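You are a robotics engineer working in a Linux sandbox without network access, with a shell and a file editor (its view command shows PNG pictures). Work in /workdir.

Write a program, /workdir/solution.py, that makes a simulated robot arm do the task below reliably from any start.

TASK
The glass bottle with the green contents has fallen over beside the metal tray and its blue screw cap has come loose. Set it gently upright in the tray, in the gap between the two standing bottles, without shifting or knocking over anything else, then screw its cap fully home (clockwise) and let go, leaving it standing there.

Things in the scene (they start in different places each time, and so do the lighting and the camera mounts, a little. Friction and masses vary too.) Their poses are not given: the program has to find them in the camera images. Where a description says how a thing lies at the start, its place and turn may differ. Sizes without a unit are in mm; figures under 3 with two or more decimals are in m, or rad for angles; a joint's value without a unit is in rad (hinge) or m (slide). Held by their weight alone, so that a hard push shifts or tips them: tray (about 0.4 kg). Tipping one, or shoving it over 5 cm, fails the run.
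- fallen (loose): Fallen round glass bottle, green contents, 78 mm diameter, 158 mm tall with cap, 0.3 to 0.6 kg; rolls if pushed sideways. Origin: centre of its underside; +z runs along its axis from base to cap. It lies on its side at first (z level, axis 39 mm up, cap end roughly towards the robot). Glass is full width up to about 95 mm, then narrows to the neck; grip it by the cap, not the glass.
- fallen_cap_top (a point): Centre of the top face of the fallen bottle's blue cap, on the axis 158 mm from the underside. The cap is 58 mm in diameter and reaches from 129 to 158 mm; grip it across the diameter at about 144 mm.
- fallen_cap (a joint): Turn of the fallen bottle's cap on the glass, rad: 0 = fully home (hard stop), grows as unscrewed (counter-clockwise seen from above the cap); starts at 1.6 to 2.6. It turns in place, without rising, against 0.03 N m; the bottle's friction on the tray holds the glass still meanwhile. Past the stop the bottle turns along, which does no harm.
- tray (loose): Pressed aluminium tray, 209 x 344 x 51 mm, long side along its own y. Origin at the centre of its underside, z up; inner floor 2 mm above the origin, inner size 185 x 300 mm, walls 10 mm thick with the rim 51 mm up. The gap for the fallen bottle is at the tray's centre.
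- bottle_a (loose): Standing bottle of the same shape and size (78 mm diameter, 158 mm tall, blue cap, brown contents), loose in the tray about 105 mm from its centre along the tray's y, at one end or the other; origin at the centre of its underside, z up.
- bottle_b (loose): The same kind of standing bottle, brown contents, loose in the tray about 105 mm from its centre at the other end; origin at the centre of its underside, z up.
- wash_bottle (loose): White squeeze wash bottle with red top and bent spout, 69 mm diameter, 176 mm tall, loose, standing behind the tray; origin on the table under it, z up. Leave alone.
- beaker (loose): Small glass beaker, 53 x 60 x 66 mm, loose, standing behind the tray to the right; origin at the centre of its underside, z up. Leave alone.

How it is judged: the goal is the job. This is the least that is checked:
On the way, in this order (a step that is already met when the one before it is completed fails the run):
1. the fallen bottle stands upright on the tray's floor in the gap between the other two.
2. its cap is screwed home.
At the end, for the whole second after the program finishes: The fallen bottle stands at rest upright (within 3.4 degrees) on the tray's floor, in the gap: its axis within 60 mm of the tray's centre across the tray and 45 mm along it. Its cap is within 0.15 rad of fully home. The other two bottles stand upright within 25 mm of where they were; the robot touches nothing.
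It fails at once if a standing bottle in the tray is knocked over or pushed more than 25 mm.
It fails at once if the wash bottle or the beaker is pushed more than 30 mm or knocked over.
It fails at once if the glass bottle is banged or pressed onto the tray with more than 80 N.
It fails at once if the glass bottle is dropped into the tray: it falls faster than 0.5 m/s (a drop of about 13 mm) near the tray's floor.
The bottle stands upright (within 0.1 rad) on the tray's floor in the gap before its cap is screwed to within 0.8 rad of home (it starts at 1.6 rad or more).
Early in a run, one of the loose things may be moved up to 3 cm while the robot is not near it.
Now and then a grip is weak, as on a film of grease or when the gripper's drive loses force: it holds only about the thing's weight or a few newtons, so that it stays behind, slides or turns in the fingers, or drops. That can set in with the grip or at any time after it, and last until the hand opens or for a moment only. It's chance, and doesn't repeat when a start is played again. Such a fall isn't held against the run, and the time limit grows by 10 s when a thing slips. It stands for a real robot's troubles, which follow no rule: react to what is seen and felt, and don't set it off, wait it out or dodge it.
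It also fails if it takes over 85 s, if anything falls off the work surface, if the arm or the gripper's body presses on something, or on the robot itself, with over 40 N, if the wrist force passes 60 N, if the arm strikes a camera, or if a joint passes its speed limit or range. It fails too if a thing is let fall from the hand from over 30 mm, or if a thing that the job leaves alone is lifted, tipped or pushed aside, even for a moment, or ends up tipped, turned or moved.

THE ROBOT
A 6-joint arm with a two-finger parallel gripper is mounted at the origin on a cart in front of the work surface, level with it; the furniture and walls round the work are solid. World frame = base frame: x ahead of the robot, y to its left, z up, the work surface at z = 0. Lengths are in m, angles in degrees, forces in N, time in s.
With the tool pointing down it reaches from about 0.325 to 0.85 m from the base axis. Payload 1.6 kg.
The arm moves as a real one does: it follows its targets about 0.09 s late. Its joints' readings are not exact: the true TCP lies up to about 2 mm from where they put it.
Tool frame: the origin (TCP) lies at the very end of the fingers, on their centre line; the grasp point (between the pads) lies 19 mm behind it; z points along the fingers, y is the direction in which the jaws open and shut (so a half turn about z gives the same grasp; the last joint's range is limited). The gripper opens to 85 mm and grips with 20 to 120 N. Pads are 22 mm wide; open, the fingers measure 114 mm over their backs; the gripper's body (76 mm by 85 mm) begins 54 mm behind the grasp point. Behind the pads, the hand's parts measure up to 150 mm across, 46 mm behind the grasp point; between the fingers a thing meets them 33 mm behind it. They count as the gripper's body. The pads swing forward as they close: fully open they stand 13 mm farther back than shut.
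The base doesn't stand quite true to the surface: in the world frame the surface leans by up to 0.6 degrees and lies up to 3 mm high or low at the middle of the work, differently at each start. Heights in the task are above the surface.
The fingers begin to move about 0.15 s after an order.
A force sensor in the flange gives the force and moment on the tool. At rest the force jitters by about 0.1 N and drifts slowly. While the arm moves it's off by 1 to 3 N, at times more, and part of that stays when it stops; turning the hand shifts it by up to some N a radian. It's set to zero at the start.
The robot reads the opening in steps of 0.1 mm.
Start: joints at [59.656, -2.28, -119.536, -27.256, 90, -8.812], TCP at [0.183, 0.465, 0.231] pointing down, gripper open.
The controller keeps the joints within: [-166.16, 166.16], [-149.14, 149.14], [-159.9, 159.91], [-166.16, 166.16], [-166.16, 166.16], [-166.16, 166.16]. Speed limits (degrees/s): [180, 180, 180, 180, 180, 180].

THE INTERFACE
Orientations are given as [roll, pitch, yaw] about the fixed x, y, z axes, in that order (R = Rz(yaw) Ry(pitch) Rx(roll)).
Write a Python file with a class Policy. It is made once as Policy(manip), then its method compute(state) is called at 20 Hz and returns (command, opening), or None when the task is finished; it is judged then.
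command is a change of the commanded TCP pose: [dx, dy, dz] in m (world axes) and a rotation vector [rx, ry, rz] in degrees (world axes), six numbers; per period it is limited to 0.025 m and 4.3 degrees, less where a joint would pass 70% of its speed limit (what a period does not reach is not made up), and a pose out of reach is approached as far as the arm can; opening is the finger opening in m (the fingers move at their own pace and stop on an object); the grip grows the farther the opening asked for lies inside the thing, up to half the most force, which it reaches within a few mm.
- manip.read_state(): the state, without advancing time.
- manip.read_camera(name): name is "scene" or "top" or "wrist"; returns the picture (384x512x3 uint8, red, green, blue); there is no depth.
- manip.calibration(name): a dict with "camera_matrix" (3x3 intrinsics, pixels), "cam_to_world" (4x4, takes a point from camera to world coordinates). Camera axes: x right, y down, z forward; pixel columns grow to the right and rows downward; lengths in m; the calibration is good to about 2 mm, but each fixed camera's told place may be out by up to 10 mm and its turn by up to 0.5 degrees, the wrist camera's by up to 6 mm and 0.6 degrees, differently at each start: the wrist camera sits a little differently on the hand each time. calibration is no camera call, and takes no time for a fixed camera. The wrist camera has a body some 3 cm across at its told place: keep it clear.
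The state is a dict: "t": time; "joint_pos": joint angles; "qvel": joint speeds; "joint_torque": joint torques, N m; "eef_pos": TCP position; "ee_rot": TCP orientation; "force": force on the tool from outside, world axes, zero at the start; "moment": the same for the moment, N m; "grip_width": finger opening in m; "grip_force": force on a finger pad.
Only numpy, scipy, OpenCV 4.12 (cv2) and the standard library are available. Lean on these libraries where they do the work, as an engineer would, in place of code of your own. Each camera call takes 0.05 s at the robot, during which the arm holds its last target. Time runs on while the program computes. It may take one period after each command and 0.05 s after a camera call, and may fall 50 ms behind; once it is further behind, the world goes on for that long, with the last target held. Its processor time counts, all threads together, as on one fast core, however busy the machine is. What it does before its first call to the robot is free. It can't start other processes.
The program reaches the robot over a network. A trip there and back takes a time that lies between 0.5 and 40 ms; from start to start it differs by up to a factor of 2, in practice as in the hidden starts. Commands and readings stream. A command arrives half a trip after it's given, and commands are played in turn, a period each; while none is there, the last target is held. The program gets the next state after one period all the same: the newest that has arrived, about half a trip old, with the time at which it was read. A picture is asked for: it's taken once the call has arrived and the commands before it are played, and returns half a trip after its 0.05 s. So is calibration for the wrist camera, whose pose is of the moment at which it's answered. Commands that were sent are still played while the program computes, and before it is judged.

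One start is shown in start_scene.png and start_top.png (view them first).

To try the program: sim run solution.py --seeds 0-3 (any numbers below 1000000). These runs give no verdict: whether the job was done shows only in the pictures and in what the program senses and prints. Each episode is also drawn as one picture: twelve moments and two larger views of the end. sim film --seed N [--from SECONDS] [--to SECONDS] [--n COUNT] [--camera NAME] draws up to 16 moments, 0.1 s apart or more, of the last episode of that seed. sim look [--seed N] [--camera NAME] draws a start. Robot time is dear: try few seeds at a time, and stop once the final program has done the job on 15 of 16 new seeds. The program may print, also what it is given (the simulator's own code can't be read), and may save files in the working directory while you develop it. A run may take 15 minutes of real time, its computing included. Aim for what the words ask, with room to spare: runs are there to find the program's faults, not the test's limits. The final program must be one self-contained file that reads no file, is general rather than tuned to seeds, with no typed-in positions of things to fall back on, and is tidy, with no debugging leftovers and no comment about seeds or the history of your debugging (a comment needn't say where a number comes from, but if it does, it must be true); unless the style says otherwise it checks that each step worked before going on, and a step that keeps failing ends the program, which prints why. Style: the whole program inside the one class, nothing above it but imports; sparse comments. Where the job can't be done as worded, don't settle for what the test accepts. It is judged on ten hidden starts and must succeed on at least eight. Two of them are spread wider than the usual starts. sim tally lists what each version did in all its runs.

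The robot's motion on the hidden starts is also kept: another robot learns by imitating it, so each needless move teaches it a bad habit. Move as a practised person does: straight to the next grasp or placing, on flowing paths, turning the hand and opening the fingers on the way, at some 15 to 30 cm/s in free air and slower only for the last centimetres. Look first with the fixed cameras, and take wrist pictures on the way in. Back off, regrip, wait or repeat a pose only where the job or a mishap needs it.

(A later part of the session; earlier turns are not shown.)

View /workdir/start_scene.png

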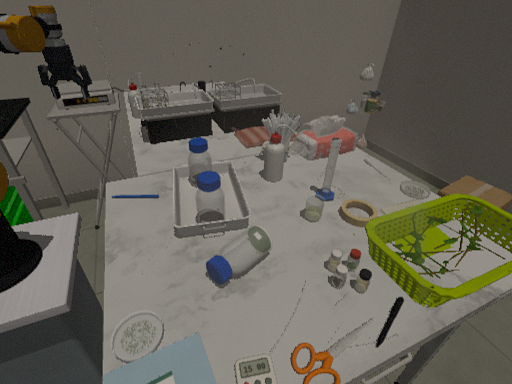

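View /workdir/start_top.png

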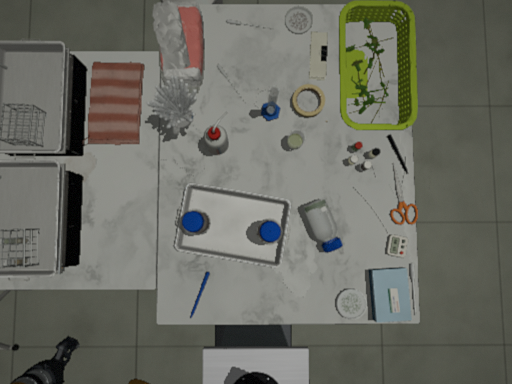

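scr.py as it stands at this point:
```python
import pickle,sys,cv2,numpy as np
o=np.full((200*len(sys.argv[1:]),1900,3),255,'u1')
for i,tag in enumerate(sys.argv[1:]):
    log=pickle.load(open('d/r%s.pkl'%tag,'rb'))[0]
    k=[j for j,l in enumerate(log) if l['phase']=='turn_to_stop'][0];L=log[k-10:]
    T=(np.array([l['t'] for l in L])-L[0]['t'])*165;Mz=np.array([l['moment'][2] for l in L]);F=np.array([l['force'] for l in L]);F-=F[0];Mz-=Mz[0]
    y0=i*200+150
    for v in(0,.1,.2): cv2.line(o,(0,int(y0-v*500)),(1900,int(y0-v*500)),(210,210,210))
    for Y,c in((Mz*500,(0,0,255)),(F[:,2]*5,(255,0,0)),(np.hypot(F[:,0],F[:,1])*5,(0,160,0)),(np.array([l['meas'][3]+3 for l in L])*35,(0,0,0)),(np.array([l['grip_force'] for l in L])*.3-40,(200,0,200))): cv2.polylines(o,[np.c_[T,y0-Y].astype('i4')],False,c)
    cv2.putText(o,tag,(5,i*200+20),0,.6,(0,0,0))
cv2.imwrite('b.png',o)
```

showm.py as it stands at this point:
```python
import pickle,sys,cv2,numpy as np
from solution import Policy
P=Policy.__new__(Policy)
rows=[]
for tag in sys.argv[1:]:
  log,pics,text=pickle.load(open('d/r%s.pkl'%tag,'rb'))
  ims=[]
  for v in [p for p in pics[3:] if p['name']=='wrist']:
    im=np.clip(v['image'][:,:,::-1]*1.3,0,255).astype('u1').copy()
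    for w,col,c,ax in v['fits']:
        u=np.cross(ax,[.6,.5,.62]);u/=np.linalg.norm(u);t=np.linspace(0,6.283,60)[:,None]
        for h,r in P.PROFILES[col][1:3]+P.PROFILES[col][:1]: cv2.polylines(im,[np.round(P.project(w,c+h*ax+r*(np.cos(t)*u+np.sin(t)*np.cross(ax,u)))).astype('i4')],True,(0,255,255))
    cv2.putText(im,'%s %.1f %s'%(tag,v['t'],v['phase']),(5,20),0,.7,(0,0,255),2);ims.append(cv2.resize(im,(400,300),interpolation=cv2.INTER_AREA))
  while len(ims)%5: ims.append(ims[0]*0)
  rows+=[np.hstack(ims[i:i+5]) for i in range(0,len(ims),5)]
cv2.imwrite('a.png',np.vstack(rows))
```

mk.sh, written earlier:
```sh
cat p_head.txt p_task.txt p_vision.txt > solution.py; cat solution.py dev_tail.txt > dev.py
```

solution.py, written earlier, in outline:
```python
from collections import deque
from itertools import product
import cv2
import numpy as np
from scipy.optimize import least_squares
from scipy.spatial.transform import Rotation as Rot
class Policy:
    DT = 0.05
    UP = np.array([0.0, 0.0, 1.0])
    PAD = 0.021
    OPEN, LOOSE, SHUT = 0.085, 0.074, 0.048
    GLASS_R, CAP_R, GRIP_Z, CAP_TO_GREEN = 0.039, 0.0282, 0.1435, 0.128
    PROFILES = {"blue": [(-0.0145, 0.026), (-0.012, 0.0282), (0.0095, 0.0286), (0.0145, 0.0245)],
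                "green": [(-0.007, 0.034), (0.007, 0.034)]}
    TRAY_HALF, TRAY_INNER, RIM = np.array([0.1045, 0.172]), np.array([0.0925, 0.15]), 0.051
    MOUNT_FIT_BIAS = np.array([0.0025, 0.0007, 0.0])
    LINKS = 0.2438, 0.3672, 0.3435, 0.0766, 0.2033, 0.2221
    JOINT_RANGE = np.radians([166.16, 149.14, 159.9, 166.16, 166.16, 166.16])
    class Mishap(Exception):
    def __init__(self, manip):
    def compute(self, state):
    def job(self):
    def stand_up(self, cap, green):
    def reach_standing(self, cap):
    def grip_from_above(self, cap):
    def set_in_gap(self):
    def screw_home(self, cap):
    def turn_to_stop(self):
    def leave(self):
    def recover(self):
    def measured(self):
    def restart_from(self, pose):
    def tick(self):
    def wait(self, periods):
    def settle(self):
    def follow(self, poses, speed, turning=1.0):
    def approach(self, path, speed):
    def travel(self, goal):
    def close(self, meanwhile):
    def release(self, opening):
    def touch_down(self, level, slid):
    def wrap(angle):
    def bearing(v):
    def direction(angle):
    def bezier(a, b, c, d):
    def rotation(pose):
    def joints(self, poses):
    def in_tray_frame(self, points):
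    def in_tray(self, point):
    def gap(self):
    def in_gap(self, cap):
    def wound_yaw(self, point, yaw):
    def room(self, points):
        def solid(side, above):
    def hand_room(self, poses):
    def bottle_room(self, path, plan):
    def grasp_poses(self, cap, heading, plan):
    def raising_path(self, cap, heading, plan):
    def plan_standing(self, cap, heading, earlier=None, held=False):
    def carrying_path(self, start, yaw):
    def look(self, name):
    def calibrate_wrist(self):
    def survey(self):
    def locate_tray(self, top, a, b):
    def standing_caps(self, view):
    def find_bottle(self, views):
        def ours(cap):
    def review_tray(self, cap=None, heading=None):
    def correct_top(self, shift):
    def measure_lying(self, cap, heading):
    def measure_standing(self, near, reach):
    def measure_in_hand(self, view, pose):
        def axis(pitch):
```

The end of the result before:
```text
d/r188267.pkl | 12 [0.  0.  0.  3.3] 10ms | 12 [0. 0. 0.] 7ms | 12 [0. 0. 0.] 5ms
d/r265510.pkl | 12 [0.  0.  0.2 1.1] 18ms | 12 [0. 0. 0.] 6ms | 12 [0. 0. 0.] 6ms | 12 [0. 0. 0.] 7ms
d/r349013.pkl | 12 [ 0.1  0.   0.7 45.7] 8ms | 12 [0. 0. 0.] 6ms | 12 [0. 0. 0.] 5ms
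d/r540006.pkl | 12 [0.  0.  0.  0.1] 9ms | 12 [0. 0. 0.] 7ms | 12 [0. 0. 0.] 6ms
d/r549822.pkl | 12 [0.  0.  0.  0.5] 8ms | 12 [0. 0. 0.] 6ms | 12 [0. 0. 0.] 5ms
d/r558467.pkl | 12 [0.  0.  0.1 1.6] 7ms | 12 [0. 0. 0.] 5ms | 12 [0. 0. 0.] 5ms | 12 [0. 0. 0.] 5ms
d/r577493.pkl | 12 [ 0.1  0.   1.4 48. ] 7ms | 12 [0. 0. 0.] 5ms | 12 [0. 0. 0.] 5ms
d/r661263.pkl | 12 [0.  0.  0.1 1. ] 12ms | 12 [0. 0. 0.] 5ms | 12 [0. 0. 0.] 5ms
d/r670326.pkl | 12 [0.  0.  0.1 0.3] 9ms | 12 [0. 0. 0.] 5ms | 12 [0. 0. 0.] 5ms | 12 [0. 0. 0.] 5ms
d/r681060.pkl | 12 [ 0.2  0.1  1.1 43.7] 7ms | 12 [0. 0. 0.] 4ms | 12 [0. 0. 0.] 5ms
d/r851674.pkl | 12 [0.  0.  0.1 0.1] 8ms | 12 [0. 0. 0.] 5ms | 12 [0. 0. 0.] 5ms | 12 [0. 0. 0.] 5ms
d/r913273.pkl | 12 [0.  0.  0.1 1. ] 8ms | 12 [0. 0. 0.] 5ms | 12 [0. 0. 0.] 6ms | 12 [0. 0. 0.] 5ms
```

```bash
cd /workdir; sed -i "s/('measure_ly','in_hand','nofit','turn_to','recover')/('in_hand','recover')/" dev_tail.txt; sh mk.sh; sim run dev.py --seeds 13-20 | grep -v drawn | tee o.txt; python3 scr.py $(grep tag o.txt | awk '{print $2}')
```

View /workdir/b.png

```text
seed 13: ran (21.55 s, 0.07 s of it while the program computed)
  peaks (forces smoothed over 0.04 s; joint_speed as a share of its limit): {'wrist_N': 25.86, 'joint_speed': 0.5}
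  printed:
    Done: the bottle stands in the gap with its cap home.
    tag 486855
    7.72   measure_in_hand (np.float64(-1.117010721276371), 0.0) err [-0.0095 -0.008 ] cpu 0.008
    13.82   measure_in_hand (np.float64(0.0), 0.0) err [-0.0107 -0.0081] cpu 0.014
seed 14: ran (21.68 s, 0.07 s of it while the program computed)
  peaks (forces smoothed over 0.04 s; joint_speed as a share of its limit): {'wrist_N': 15.15, 'joint_speed': 0.51}
  printed:
    Done: the bottle stands in the gap with its cap home.
    tag 613238
    7.69   measure_in_hand (np.float64(-1.117010721276371), np.float64(0.0)) err [-0.0018 -0.0078] cpu 0.008
    13.47   measure_in_hand (np.float64(0.0), np.float64(0.0)) err [ 0.0004 -0.0109] cpu 0.008
seed 15: ran (28.37 s, 0.06 s of it while the program computed)
  peaks (forces smoothed over 0.04 s; joint_speed as a share of its limit): {'wrist_N': 13.76, 'joint_speed': 0.51}
  printed:
    5.6 s: the fingers didn't close on the cap
    Done: the bottle stands in the gap with its cap home.
    tag 650694
    5.58 recover [ 0.4806 -0.1745  0.039  -0.4248  0.4538]
    14.28   measure_in_hand (np.float64(-1.117010721276371), np.float64(0.0)) err [-0.0035 -0.0047] cpu 0.010
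    20.52   measure_in_hand (np.float64(0.0), np.float64(0.0)) err [-0.0016 -0.0018] cpu 0.012
seed 16: ran (22.1 s, 0.06 s of it while the program computed)
  peaks (forces smoothed over 0.04 s; joint_speed as a share of its limit): {'wrist_N': 11.98, 'joint_speed': 0.48}
  printed:
    Done: the bottle stands in the gap with its cap home.
    tag 987838
    8.42   measure_in_hand (np.float64(-0.9773843811168245), 0.0) err [0.0024 0.0174] cpu 0.009
    14.34   measure_in_hand (np.float64(0.0), np.float64(0.0)) err [0.002  0.0057] cpu 0.008
seed 17: ran (22.05 s, 0.06 s of it while the program computed)
  peaks (forces smoothed over 0.04 s; joint_speed as a share of its limit): {'wrist_N': 21.11, 'joint_speed': 0.51}
  printed:
    Done: the bottle stands in the gap with its cap home.
    tag 860176
    7.97   measure_in_hand (np.float64(-0.9773843811168245), 0.0) err [ 0.0096 -0.0252] cpu 0.008
    14.25   measure_in_hand (np.float64(0.0), np.float64(0.0)) err [ 0.0061 -0.0085] cpu 0.008
seed 18: ran (22.38 s, 0.07 s of it while the program computed)
  peaks (forces smoothed over 0.04 s; joint_speed as a share of its limit): {'wrist_N': 11.66, 'joint_speed': 0.44}
  printed:
    Done: the bottle stands in the gap with its cap home.
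    tag 739731
    8.19   measure_in_hand (np.float64(-0.9773843811168245), 0.0) err [-0.0048 -0.0106] cpu 0.009
    14.32   measure_in_hand (np.float64(0.0), np.float64(0.0)) err [-0.0055 -0.0077] cpu 0.008
seed 19: ran (22.77 s, 0.07 s of it while the program computed)
  peaks (forces smoothed over 0.04 s; joint_speed as a share of its limit): {'wrist_N': 15.05, 'joint_speed': 0.54}
  printed:
    Done: the bottle stands in the gap with its cap home.
    tag 240919
    8.28   measure_in_hand (np.float64(-1.117010721276371), np.float64(0.0)) err [-0.0125 -0.015 ] cpu 0.004
    14.82   measure_in_hand (np.float64(0.0), np.float64(0.0)) err [-0.0078 -0.0111] cpu 0.008
seed 20: ran (7.57 s)
  peaks (forces smoothed over 0.04 s; joint_speed as a share of its limit): {'wrist_N': 0.54, 'joint_speed': 0.2}
  printed:
    0.0 s: the green bottle isn't seen
    1.4 s: the green bottle isn't seen
    2.6 s: the green bottle isn't seen
    3.8 s: the green bottle isn't seen
    4.9 s: the green bottle isn't seen
    6.1 s: the green bottle isn't seen
    Giving up: the step above keeps failing.
    tag 514013
    0.00 recover [ 0.1837  0.4636  0.2506  1.1939 -0.0049]
    1.42 recover [0.1837 0.4636 0.28   1.1939 0.17  ]
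    2.58 recover [0.1837 0.4636 0.28   1.1939 0.17  ]
    3.75 recover [0.1837 0.4636 0.28   1.1939 0.17  ]
    4.92 recover [0.1837 0.4636 0.28   1.1939 0.17  ]
8 run
Traceback (most recent call last):
  File "/workdir/scr.py", line 5, in <module>
    k=[j for j,l in enumerate(log) if l['phase']=='turn_to_stop'][0];L=log[k-10:]
      ~~~~~~~~~~~~~~~~~~~~~~~~~~~~~~~~~~~~~~~~~~~~~~~~~~~~~~~~~~~^^^
IndexError: list index out of range
```

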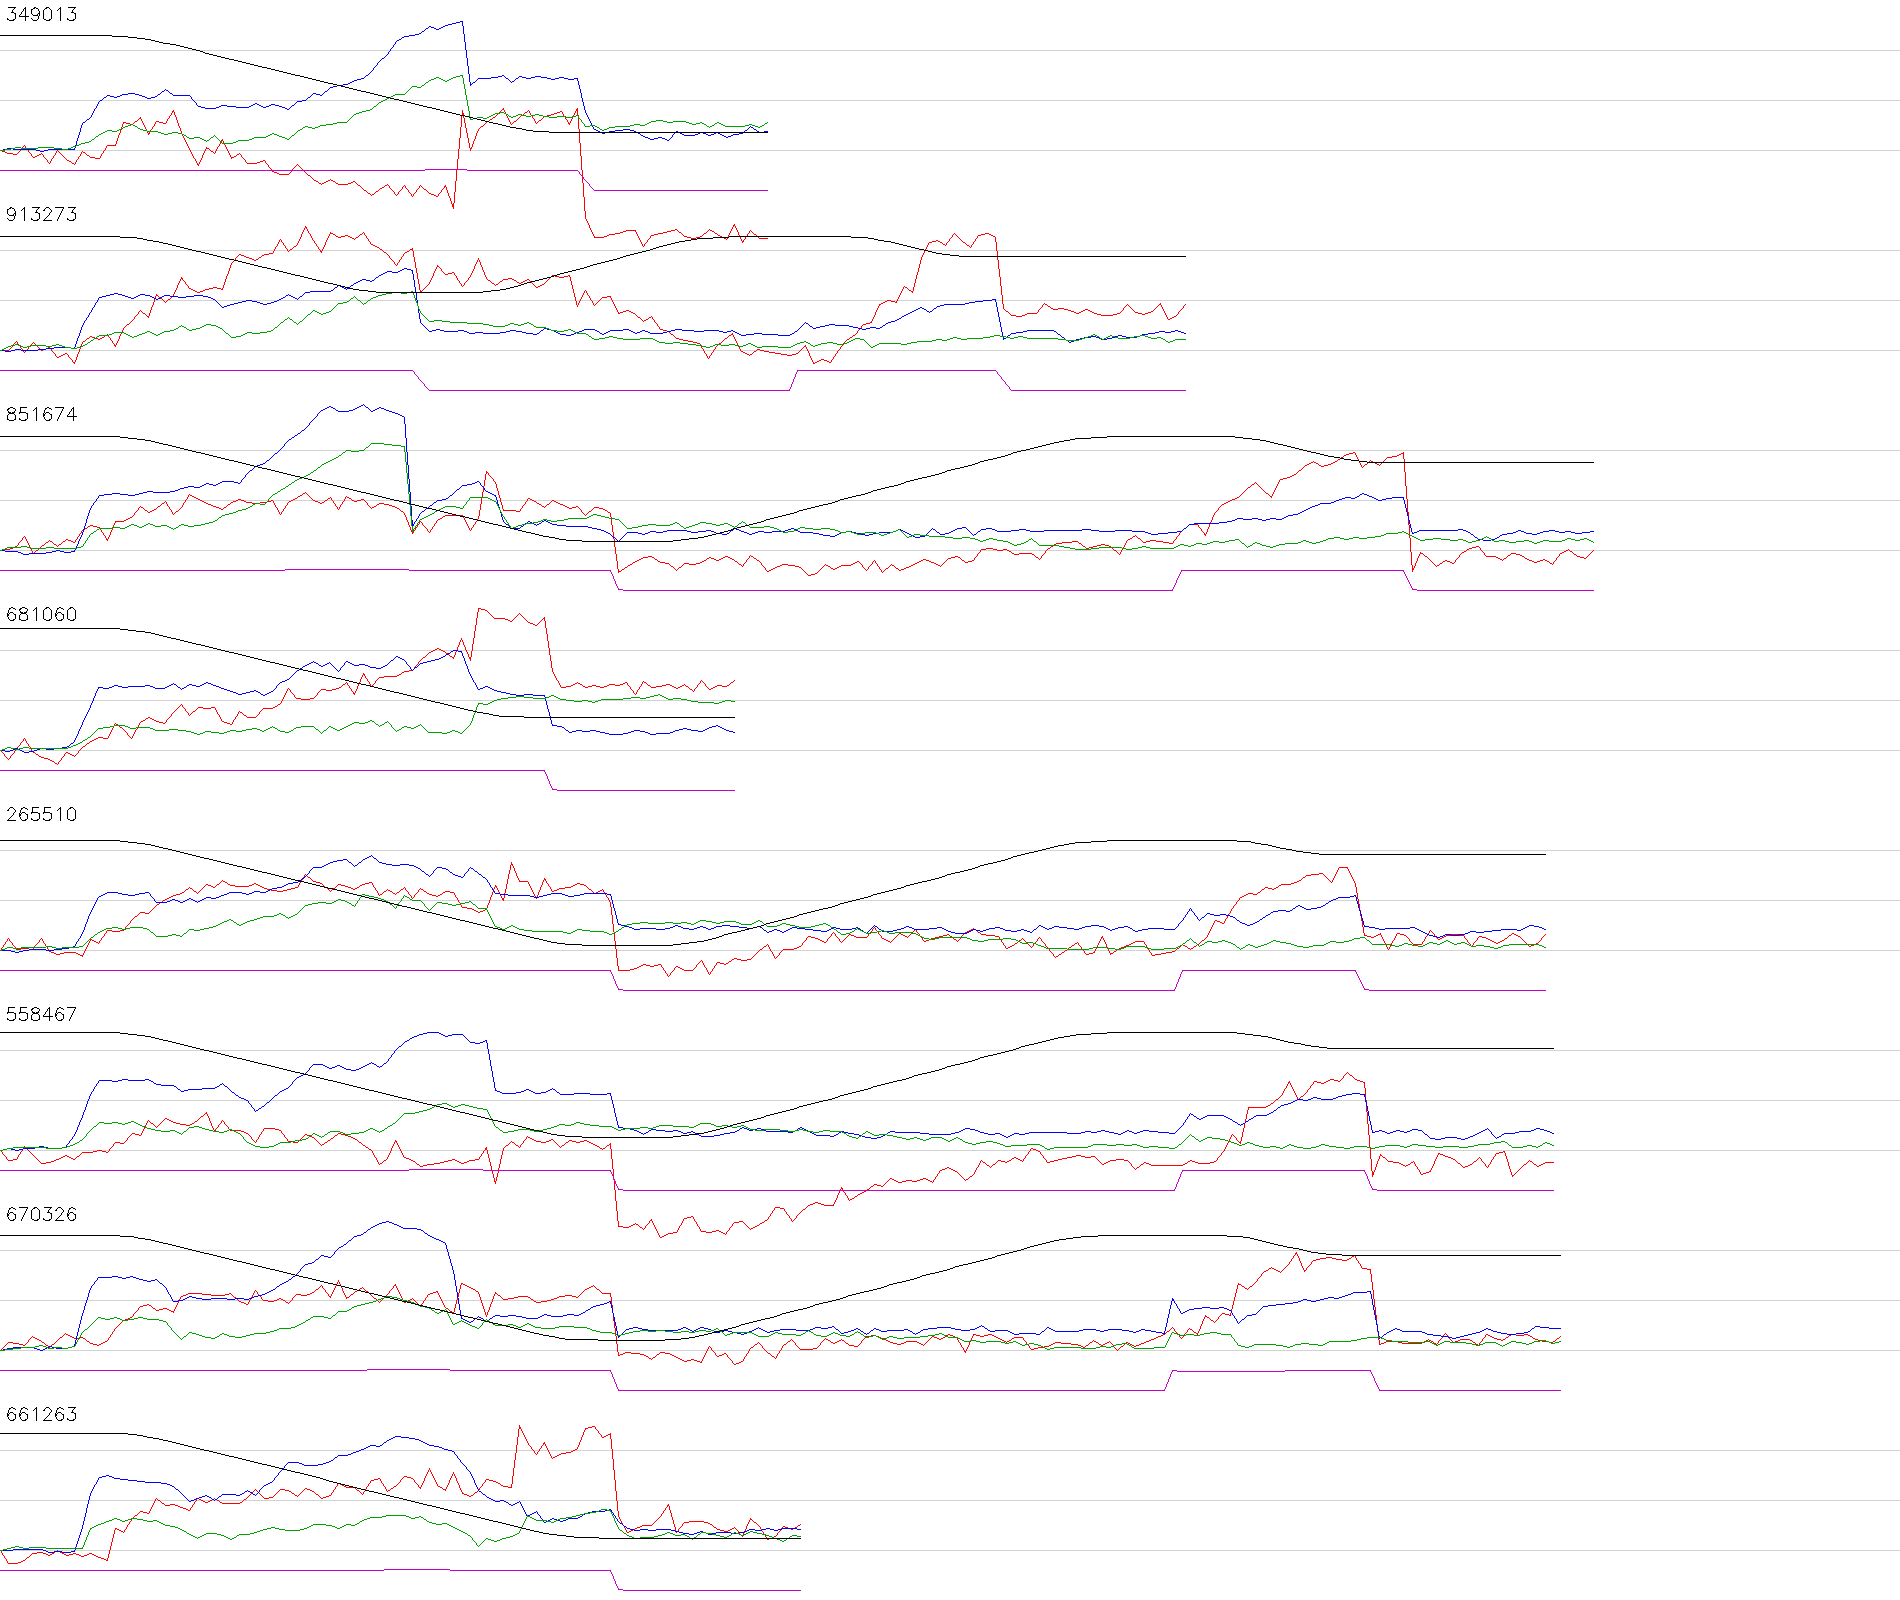

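```bash
cd /workdir; python3 scr.py $(grep tag o.txt | awk '{print $2}' | head -7); python3 - <<'E'
import pickle,cv2,numpy as np
from solution import Policy
np.set_printoptions(precision=4,suppress=True,linewidth=200)
P=Policy.__new__(Policy)
L=lambda t:pickle.load(open('d/r%s.pkl'%t,'rb'))
ims=[]
def add(v,c=(130,290,260,420)):
    im=v['image'][:,:,::-1];m=np.dstack([P.mask(v['image'],'blue'),P.mask(v['image'],'green'),0*im[...,0]])*255
    ims.append(np.vstack([cv2.resize(x[c[0]:c[1],c[2]:c[3]],(380,380),interpolation=cv2.INTER_NEAREST) for x in(im,m)]))
log,pics,text=L('514013');v=dict(pics[1],blobs={});add(v)
for col in('blue','green'):
    for b in P.blobs(v,col):
        p,s,l=P.place(v,b,.039)
        if .35<p[0]<.75 and -.4<p[1]<.3: print(col,p,round(s,4),round(l,4))
for t in('987838','860176'):
    log,pics,text=L(t);print(text[:1100]);T=[p for p in pics if p['name']=='top'];add(T[1]);add(T[2])
cv2.imwrite('a.png',np.hstack(ims))
log,pics,text=L('650694');print(text[:1500])
for l in log:
    if 4.9<l['t']<6.4: print('%.2f'%l['t'],l['phase'],l['meas'],l['force'],l['grip_width'],l['grip_force'])
E
```

View /workdir/a.png

View /workdir/b.png

```text
blue [0.3544 0.1399 0.039 ] 0.0185 0.0429
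blue [ 0.4553 -0.3288  0.039 ] 0.0166 0.0214
blue [0.6109 0.126  0.039 ] 0.0542 0.0613
blue [ 0.6268 -0.1018  0.039 ] 0.0551 0.0617
green [ 0.5666 -0.2514  0.039 ] 0.017 0.0427
0.00   fit_mount (array([ 0.0035, -0.0001,  0.0037]), np.float32(0.48643583)) err [0. 0.] cpu 0.020
0.00   find_bottle (array([ 0.489 , -0.3629,  0.039 ]), array([ 0.6172, -0.3513,  0.039 ])) err [0. 0.] cpu 0.004
0.00 stand_up [ 0.1829  0.4639  0.2506  1.1953 -0.0048]
0.00   plan_standing {'side': 1, 'tilt': np.float64(0.5934119456780721), 'spot': array([ 0.5239, -0.3597]), 'turn': 0, 'lift': np.float64(0.0)} err [0. 0.] cpu 0.012
4.34   measure_lying (array([ 0.4846, -0.3673,  0.039 ]), np.float64(0.15548505075758273)) err [0. 0.] cpu 0.014
4.34   review_tray None err [0.0024 0.0171] cpu 0.010
4.34   plan_standing {'side': 1, 'tilt': np.float64(0.5934119456780721), 'spot': array([ 0.5191, -0.3619]), 'turn': 0, 'lift': np.float64(0.0)} err [0.0024 0.0171] cpu 0.008
6.03 close [ 0.4846 -0.3673  0.039   0.1555  0.5934]
6.17   review_tray None err [0.0024 0.0174] cpu 0.008
6.47   plan_standing {'side': 1, 'tilt': np.float64(0.5934119456780721), 'spot': array([ 0.5191, -0.3619]), 'turn': 0, 'lift': np.float64(0.0)} err [0.0024 0.0174] cpu 0.000
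8.42    nofit green
8.42   measure_in_hand
0.00   fit_mount (array([-0.0031, -0.    ,  0.0038]), np.float32(0.62713456)) err [0. 0.] cpu 0.012
0.00   find_bottle (array([ 0.521 , -0.2541,  0.039 ]), array([ 0.6469, -0.2256,  0.039 ])) err [0. 0.] cpu 0.004
0.00 stand_up [ 0.1829  0.4639  0.2506  1.1951 -0.0048]
0.00   plan_standing {'side': 1, 'tilt': np.float64(0.5934119456780721), 'spot': array([ 0.5552, -0.2464]), 'turn': 0, 'lift': np.float64(0.0)} err [0. 0.] cpu 0.008
3.84   measure_lying (array([ 0.5283, -0.2736,  0.039 ]), np.float64(0.07277068189788469)) err [0. 0.] cpu 0.012
3.84   review_tray None err [ 0.0097 -0.0251] cpu 0.007
3.84   plan_standing {'side': 1, 'tilt': np.float64(0.5934119456780721), 'spot': array([ 0.5632, -0.271 ]), 'turn': 0, 'lift': np.float64(0.0)} err [ 0.0097 -0.0251] cpu 0.012
5.58 close [ 0.5283 -0.2736  0.039   0.0728  0.5934]
5.72   review_tray None err [ 0.0096 -0.0252] cpu 0.007
6.02   plan_standing {'side': 1, 'tilt': np.float64(0.5934119456780721), 'spot': array([ 0.5632, -0.271 ]), 'turn': 0, 'lift': np.float64(0.0)} err [ 0.0096 -0.0252] cpu 0.002
7.97   measure_in_hand (np.float64
0.00   fit_mount (array([-0.0004,  0.0044,  0.0042]), np.float32(0.44551477)) err [0. 0.] cpu 0.019
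0.00   find_bottle (array([ 0.4871, -0.1658,  0.039 ]), array([ 0.6026, -0.2169,  0.039 ])) err [0. 0.] cpu 0.004
0.00 stand_up [ 0.1829  0.4639  0.2506  1.1951 -0.0047]
0.00   plan_standing {'side': 1, 'tilt': np.float64(0.4537856055185257), 'spot': array([ 0.5191, -0.1799]), 'turn': 0, 'lift': np.float64(0.0)} err [0. 0.] cpu 0.008
3.35   measure_lying (array([ 0.4806, -0.1745,  0.039 ]), np.float64(-0.424830354886203)) err [0. 0.] cpu 0.014
3.35   review_tray None err [-0.0046 -0.0061] cpu 0.006
3.35   plan_standing {'side': 1, 'tilt': np.float64(0.4537856055185257), 'spot': array([ 0.5125, -0.189 ]), 'turn': 0, 'lift': np.float64(0.0)} err [-0.0046 -0.0061] cpu 0.008
5.08 close [ 0.4806 -0.1745  0.039  -0.4248  0.4538]
5.23   review_tray None err [-0.0046 -0.0061] cpu 0.004
5.58 recover [ 0.4806 -0.1745  0.039  -0.4248  0.4538]
6.03 release [ 0.4806 -0.1745  0.039  -0.4248  0.4538]
8.33   find_bottle (array([ 0.5001, -0.182 ,  0.039 ]), array([ 0.6338, -0.1934,  0.039 ])) err [-0.0046 -0.0061] cpu 0.002
8.72   find_bottle (array([ 0.4991, -0.1813,  0.039 ]), array([ 0.6334, -0.193 ,  0.039 ])) err [-0.0046 -0.0061] cpu 0.002
8.72 stand_up [ 0.4806 -0.1745  0.28   -0.4248  0.17  ]
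8.72   plan_standing {'side': 1, 'tilt': np.float64(0.4537856055185257), 'spot': array([ 0.534 , -0.1844]), 'turn': 0, 'lift': np.float64(0.0)} err [-0.0046 -0.0061] cpu 0.008
10.00   measure_lying
4.93 stand_up [ 0.4799 -0.1718  0.0489 -0.4224  0.4583] [ 1.0398 -2.568   2.4775] 0.07396799999999999 0.5014225468039513
4.98 stand_up [ 0.4803 -0.1723  0.0462 -0.4231  0.4581] [ 0.326  -2.8286  1.115 ] 0.07396799999999999 0.009693594183772802
5.03 stand_up [ 0.4804 -0.173   0.0439 -0.4246  0.4577] [ 1.1697 -2.7792  2.0318] 0.07396799999999999 0.0
5.08 close [ 0.4805 -0.1734  0.0423 -0.4253  0.4577] [ 0.6974 -3.4739  2.1637] 0.07396799999999999 0.0
5.13 close [ 0.4808 -0.1734  0.0414 -0.4253  0.4578] [ 0.4804 -2.845   1.7422] 0.07396799999999999 0.0
5.18 close [ 0.4809 -0.1735  0.0409 -0.4254  0.4579] [ 1.0981 -3.2315  1.7606] 0.07396799999999999 0.0
5.23 close [ 0.4809 -0.1735  0.0407 -0.4254  0.4581] [ 0.4834 -3.1531  1.8077] 0.07396799999999999 0.0
5.38 close [ 0.4815 -0.1727  0.0407 -0.4233  0.4588] [ 0.3132 -1.2662  2.3805] 0.059891999999999994 0.4845180921256542
5.43 close [ 0.4815 -0.1727  0.0408 -0.4233  0.4589] [ 0.2361 -1.7014  2.1966] 0.05244 0.4316120781004429
5.48 close [ 0.4815 -0.1727  0.0408 -0.4233  0.4589] [ 0.2583 -1.8392  1.8702] 0.048161999999999996 0.4135154653340578
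5.53 close [ 0.4815 -0.1727  0.0408 -0.4234  0.459 ] [ 0.0467 -1.8973  1.9962] 0.048024 0.3445388004183769
5.58 recover [ 0.4815 -0.1727  0.0408 -0.4235  0.4589] [-0.0116 -2.1655  2.0293] 0.048024 0.3850245662033558
5.63 recover [ 0.4815 -0.1727  0.0408 -0.4235  0.4589] [ 0.0906 -2.0257  2.1687] 0.048024 0.3786719497293234
5.68 recover [ 0.4815 -0.1727  0.0408 -0.4235  0.4589] [ 0.2978 -2.5148  2.0252] 0.048024 0.37174366414546967
5.73 recover [ 0.4815 -0.1727  0.0407 -0.4235  0.4588] [-0.2321 -1.9417  2.2354] 0.048024 0.41219087317585945
5.78 recover [ 0.4815 -0.1727  0.0407 -0.4235  0.4588] [-0.0174 -2.1384  2.3243] 0.048024 0.4181189741939306
5.83 recover [ 0.4815 -0.1727  0.0407 -0.4235  0.4588] [-0.0314 -1.8319  2.1332] 0.048024 0.391808208078146
5.88 recover [ 0.4815 -0.1727  0.0407 -0.4235  0.4587] [-0.2292 -2.2529  2.0292] 0.048024 0.38465377874672413
5.93 recover [ 0.4815 -0.1727  0.0407 -0.4235  0.4587] [-0.1043 -2.314   2.0105] 0.048024 0.38435591384768486
5.98 recover [ 0.4815 -0.1727  0.0407 -0.4235  0.4587] [-0.2479 -2.2385  2.1103] 0.048024 0.38486357778310776
6.03 release [ 0.4815 -0.1727  0.0407 -0.4235  0.4588] [-0.1446 -1.8782  2.0747] 0.048024 0.38952494971454144
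6.08 release [ 0.4815 -0.1727  0.0407 -0.4236  0.4588] [-0.3044 -2.0321  2.2419] 0.048024 0.39023824967443943
6.13 release [ 0.4815 -0.1727  0.0407 -0.4236  0.4589] [-0.3453 -2.0618  2.0024] 0.048024 0.3917414601892233
6.18 release [ 0.4815 -0.1727  0.0407 -0.4236  0.4589] [-0.2927 -2.1357  1.9737] 0.048024 0.39165020920336246
6.23 release [ 0.4815 -0.1727  0.0407 -0.4237  0.4588] [ 0.3176 -2.9983  1.7537] 0.048575999999999994 0.06885199109092355
6.28 release [ 0.4813 -0.1732  0.0407 -0.4249  0.4587] [ 0.6049 -2.6077  2.1272] 0.055062 0.0
6.33 release [ 0.4812 -0.1733  0.0407 -0.4252  0.4587] [ 0.576  -2.6405  1.6229] 0.062375999999999994 0.0
6.38 release+ [ 0.4812 -0.1733  0.0407 -0.4252  0.4587] [ 0.4808 -2.961   1.4583] 0.069414 0.0
```

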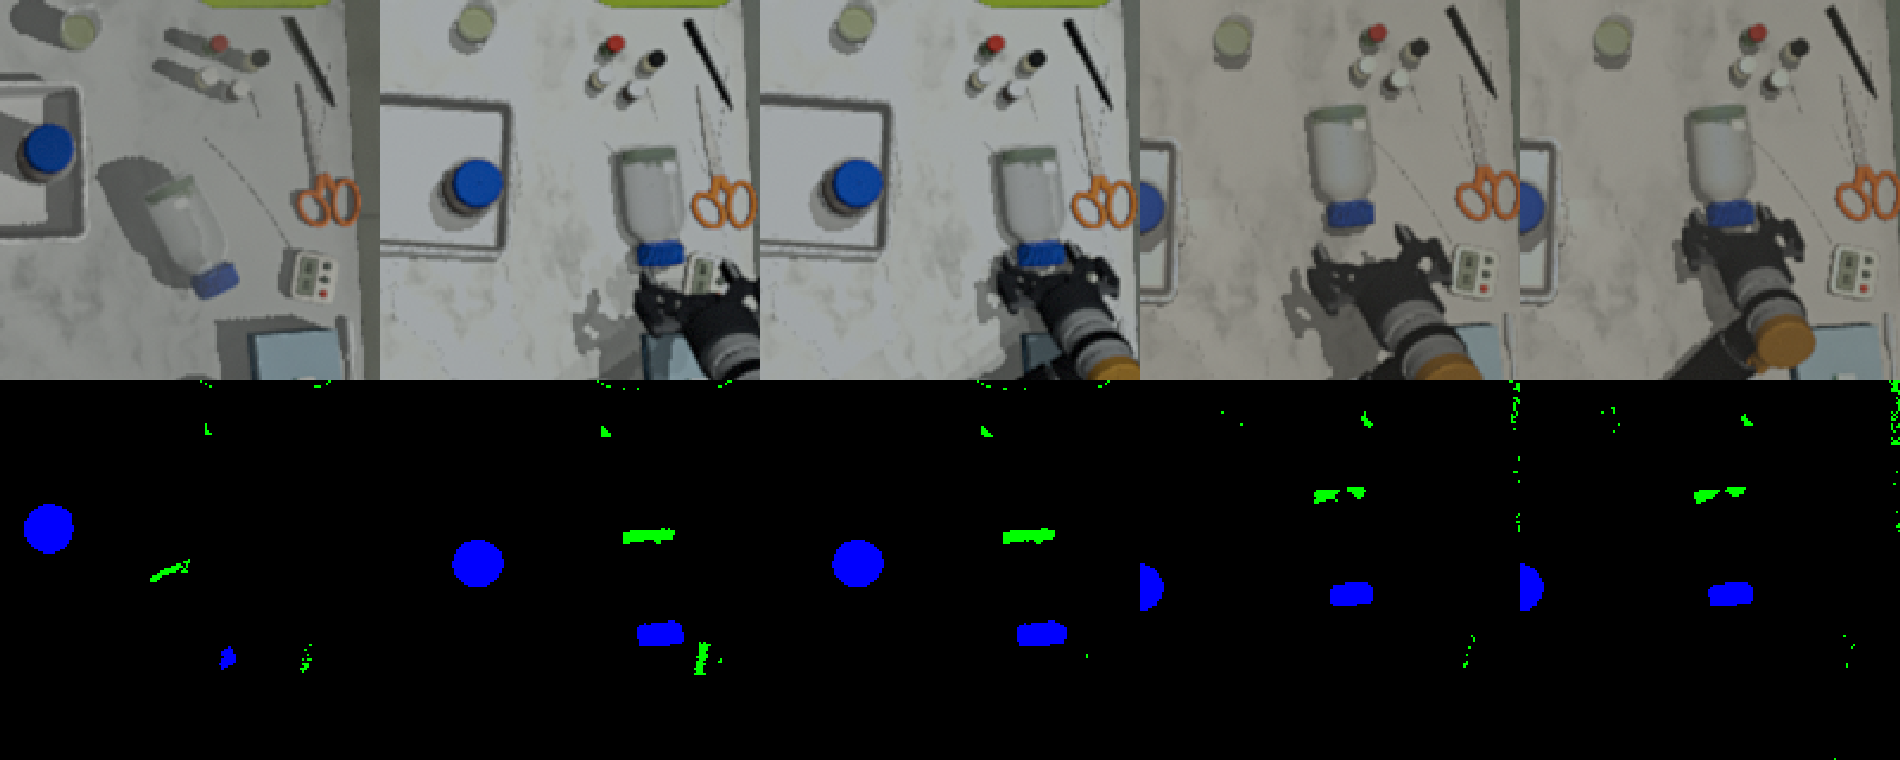

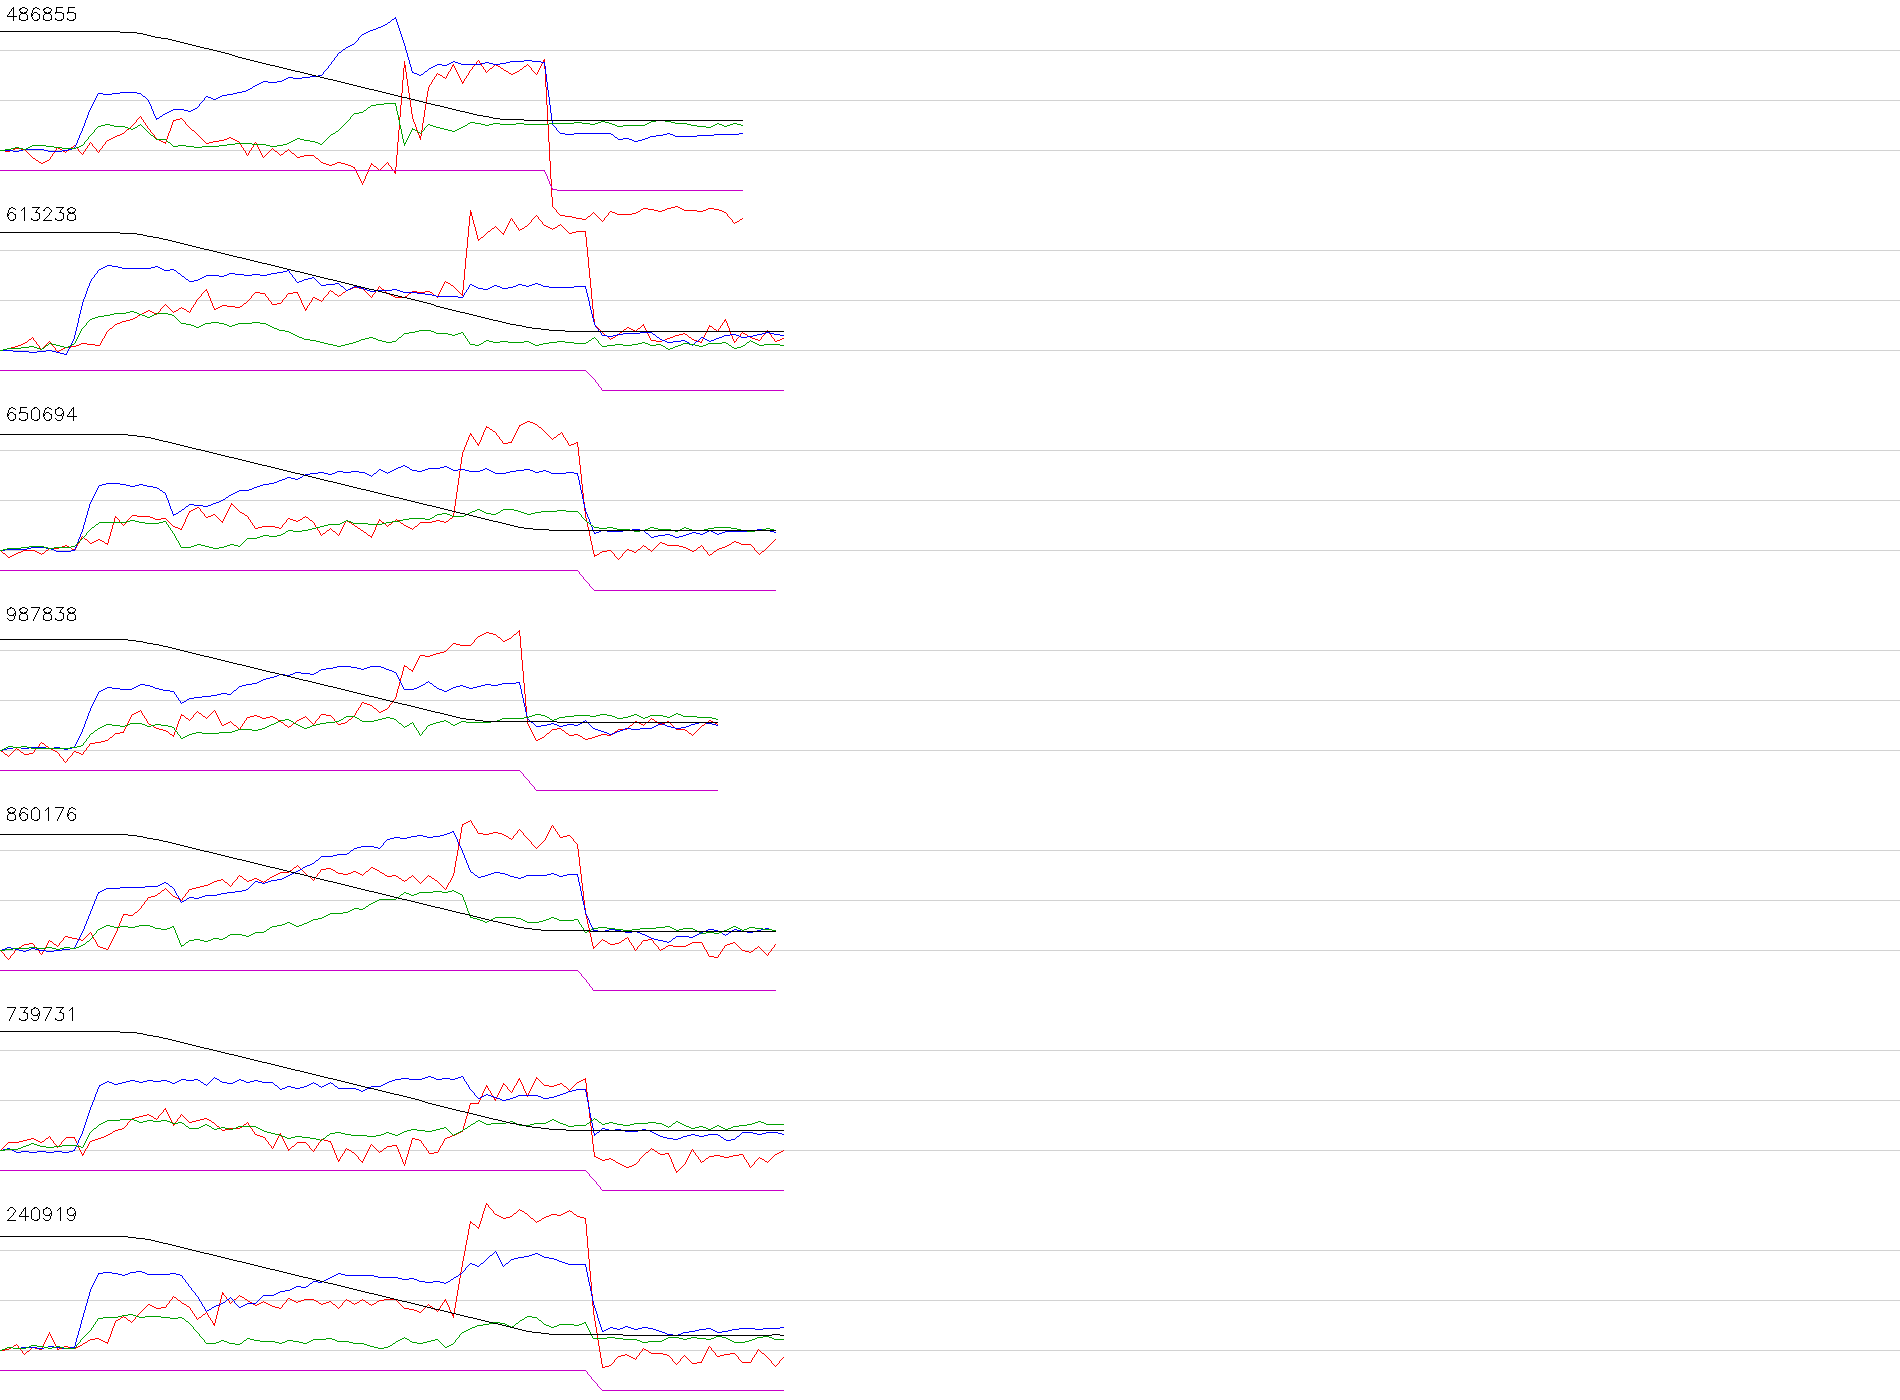

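```bash
cd /workdir; sim film --seed 15 --from 3.2 --to 6.2 --n 16 --camera wrist; python3 showm.py 650694 987838
```

View /workdir/a.png

```text
picture: /workdir/pics/part_0_15.png
```

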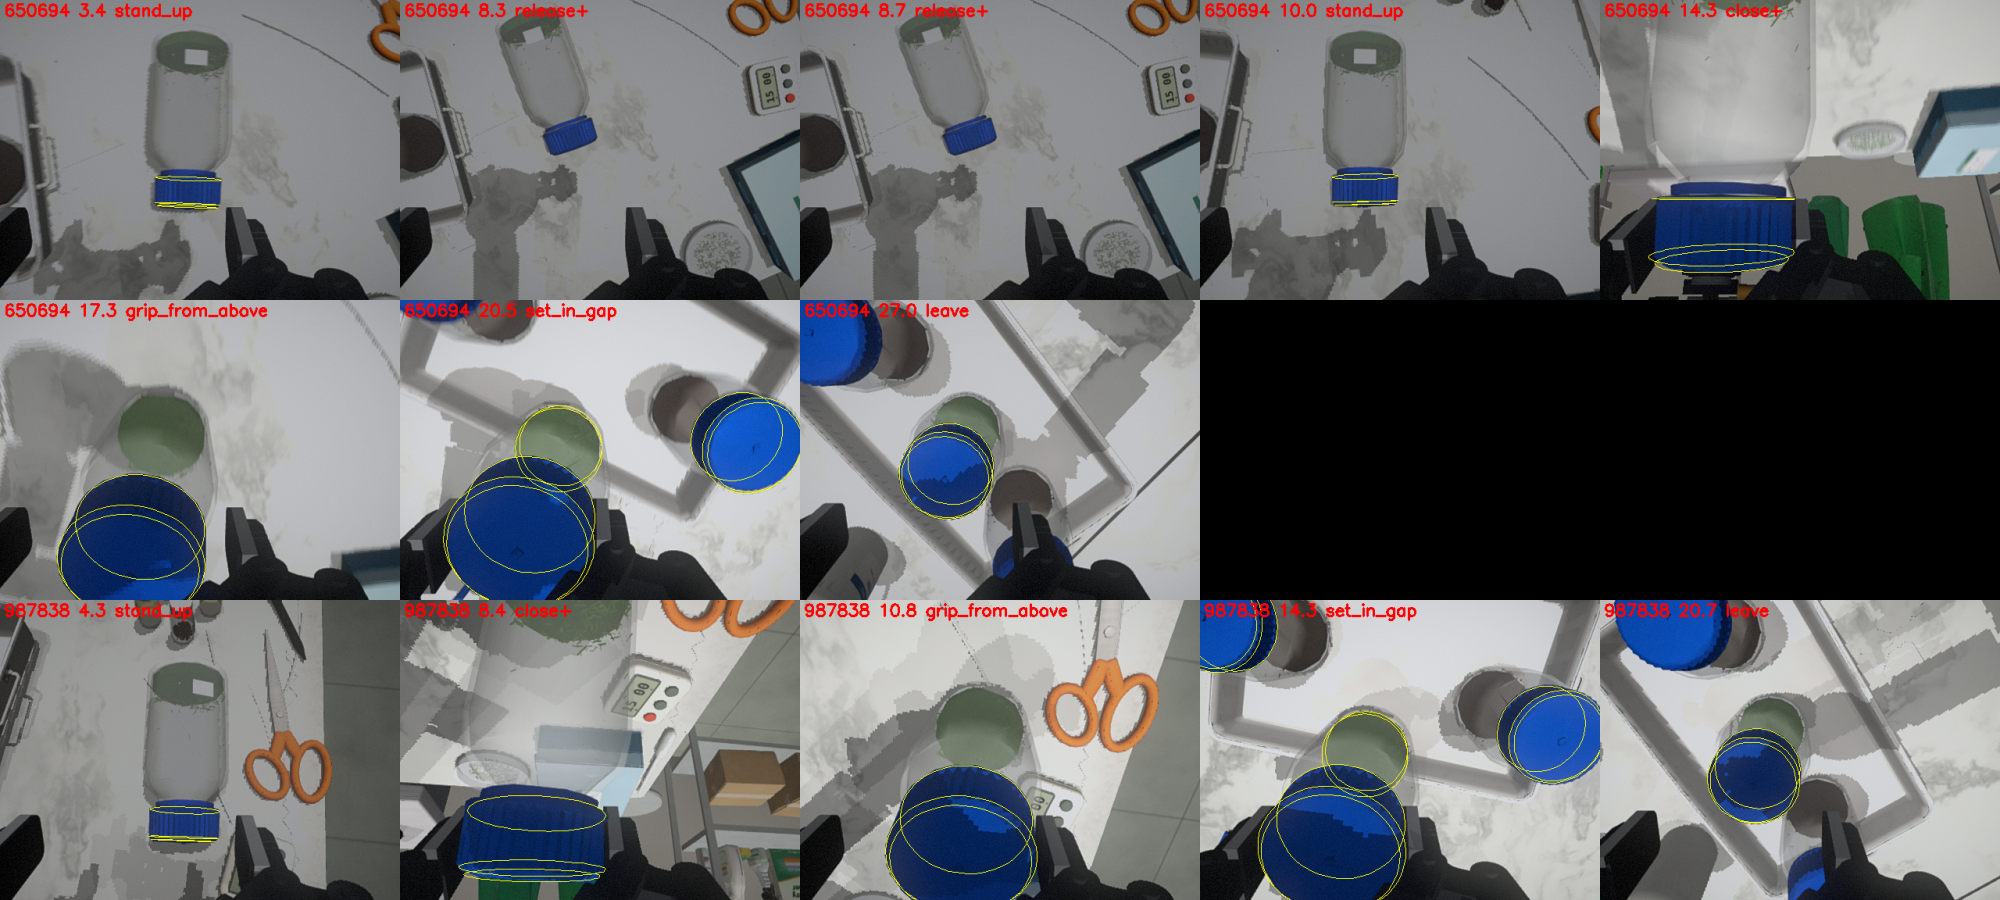

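View /workdir/pics/part_0_15.png

```bash
cd /workdir; python3 - <<'E'
import pickle,numpy as np,glob
np.set_printoptions(precision=4,suppress=True,linewidth=200)
log,pics,text=pickle.load(open('d/r650694.pkl','rb'))
for l in log:
    if 4.3<l['t']<5.0: print('%.2f'%l['t'],l['meas'],l['force'],l['grip_width'],l['grip_force'])
for f in sorted(glob.glob('d/r*.pkl')):
    log,pics,text=pickle.load(open(f,'rb'))
    g=[l['grip_force'] for l in log if l['phase']=='stand_up']
    print(f,np.round(max(g,default=0),2),text.split('\n')[0][17:80])
E
```

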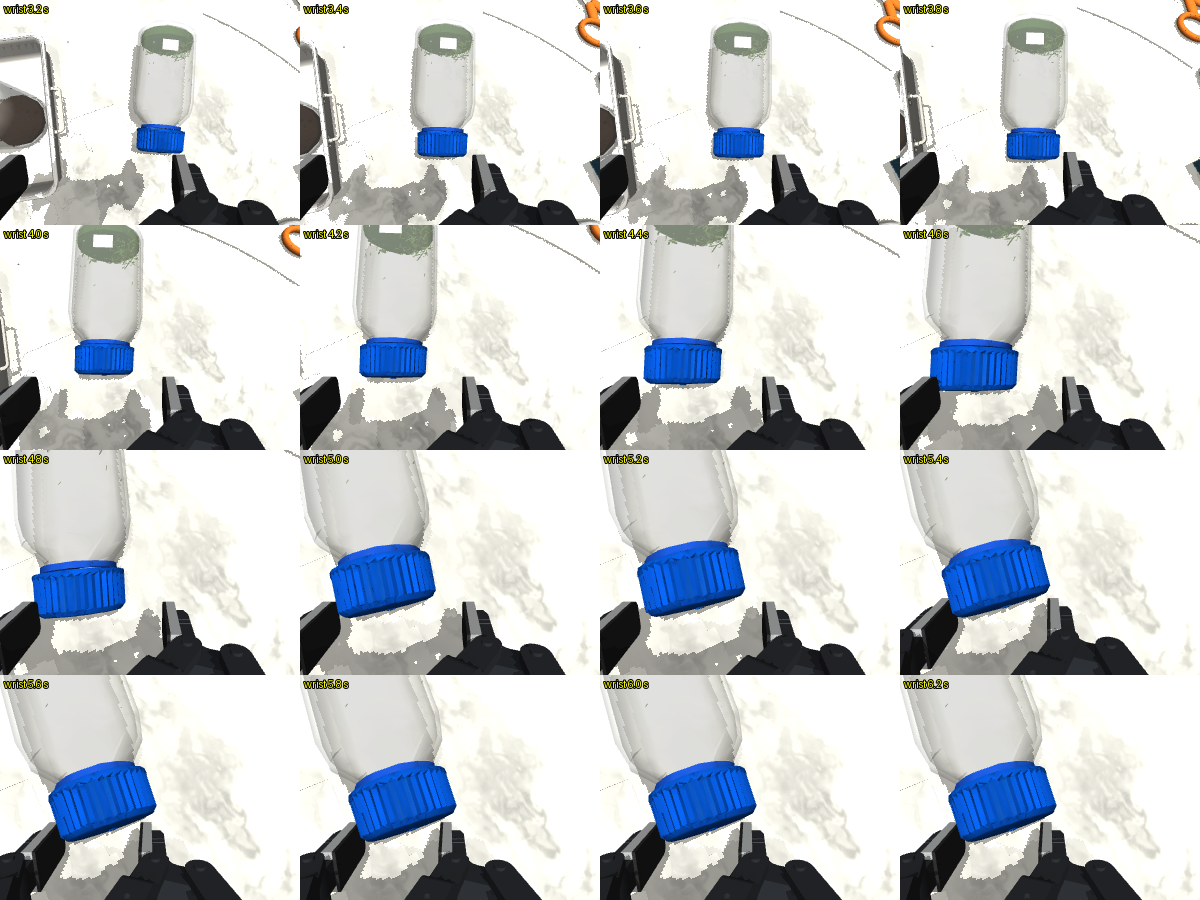

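```text
4.33 [ 0.4704 -0.1673  0.099  -0.4249  0.4572] [ 1.002  -2.9336  1.6803] 0.07396799999999999 0.0
4.38 [ 0.4716 -0.1681  0.0924 -0.4251  0.4572] [ 0.5512 -2.5655  1.8045] 0.07396799999999999 0.0
4.43 [ 0.4727 -0.1687  0.0862 -0.425   0.4571] [ 0.4021 -3.5286  2.0375] 0.07396799999999999 0.0
4.48 [ 0.4738 -0.1693  0.0806 -0.4251  0.4569] [ 0.964  -3.1181  1.9608] 0.07396799999999999 0.0
4.53 [ 0.4748 -0.1698  0.0756 -0.425   0.4569] [ 0.5703 -2.8363  0.8429] 0.07396799999999999 0.0
4.58 [ 0.4756 -0.1703  0.0714 -0.425   0.457 ] [ 0.3393 -3.1581  1.1711] 0.07396799999999999 0.0
4.63 [ 0.4766 -0.1701  0.0679 -0.4222  0.4583] [-3.8348 -2.1271  7.0394] 0.07396799999999999 3.1004664301872253
4.68 [ 0.4774 -0.1701  0.0653 -0.4212  0.4605] [-6.6533  2.3734 12.0516] 0.07396799999999999 5.906356573104858
4.73 [ 0.478  -0.1704  0.0621 -0.4213  0.4606] [-4.2072  1.847   9.5563] 0.07396799999999999 4.615408033132553
4.78 [ 0.4784 -0.1706  0.0588 -0.4213  0.4601] [-4.0114  1.5255  8.491 ] 0.07396799999999999 3.7176887691020966
4.83 [ 0.479  -0.1711  0.0554 -0.4216  0.4594] [ 1.1426 -2.3936  2.1231] 0.07396799999999999 0.31057488173246384
4.88 [ 0.4792 -0.1719  0.0519 -0.4229  0.4581] [ 1.3676 -2.9678  2.0294] 0.07396799999999999 0.22993901744484901
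4.93 [ 0.4799 -0.1718  0.0489 -0.4224  0.4583] [ 1.0398 -2.568   2.4775] 0.07396799999999999 0.5014225468039513
4.98 [ 0.4803 -0.1723  0.0462 -0.4231  0.4581] [ 0.326  -2.8286  1.115 ] 0.07396799999999999 0.009693594183772802
d/r188267.pkl 0.0 (array([ 0.0049, -0.0019, -0.0005]), np.float32(0.65097344)) er
d/r240919.pkl 0.0 (array([0.0017, 0.002 , 0.0004]), np.float32(0.54938424)) err [
d/r265510.pkl 0.0 (array([ 0.0007, -0.0035,  0.0021]), np.float32(0.57996845)) er
d/r349013.pkl 0.0 (array([-0.0038, -0.0025, -0.0022]), np.float32(0.7555932)) err
d/r486855.pkl 0.0 (array([ 0.0008, -0.0041,  0.0028]), np.float32(0.5222631)) err
d/r514013.pkl 0 (array([ 0.0004, -0.0014,  0.0031]), np.float32(0.5718876)) err
d/r540006.pkl 0.0 (array([ 0.0003, -0.0014,  0.0033]), np.float32(0.6036215)) err
d/r549822.pkl 0.0 (array([-0.0002, -0.0012, -0.004 ]), np.float32(0.6516566)) err
d/r558467.pkl 0.0 (array([ 0.0043,  0.0027, -0.0021]), np.float32(0.5767758)) err
d/r577493.pkl 0.0 (array([0.0032, 0.0029, 0.0015]), np.float32(0.5417881)) err [0
d/r613238.pkl 0.0 (array([ 0.0031, -0.0025,  0.0019]), np.float32(0.63107866)) er
d/r650694.pkl 5.91 (array([-0.0004,  0.0044,  0.0042]), np.float32(0.44551477)) er
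d/r661263.pkl 0.0 (array([-0.0015, -0.0006,  0.0044]), np.float32(0.7393556)) err
d/r670326.pkl 0.0 (array([ 0.0054, -0.0028, -0.0019]), np.float32(0.58794755)) er
d/r681060.pkl 0.0 (array([0.0018, 0.0011, 0.0013]), np.float32(0.58868134)) err [
d/r739731.pkl 0.0 (array([ 0.0038, -0.0019,  0.0047]), np.float32(0.615691)) err 
d/r851674.pkl 0.0 (array([0.0011, 0.0006, 0.0017]), np.float32(0.61282736)) err [
d/r860176.pkl 0.0 (array([-0.0031, -0.    ,  0.0038]), np.float32(0.62713456)) er
d/r913273.pkl 0.0 (array([ 0.0009, -0.003 ,  0.005 ]), np.float32(0.733482)) err 
d/r987838.pkl 0.0 (array([ 0.0035, -0.0001,  0.0037]), np.float32(0.48643583)) er
d/r995433.pkl 0.0 (array([ 0.0038, -0.003 ,  0.0027]), np.float32(0.602788)) bias
```

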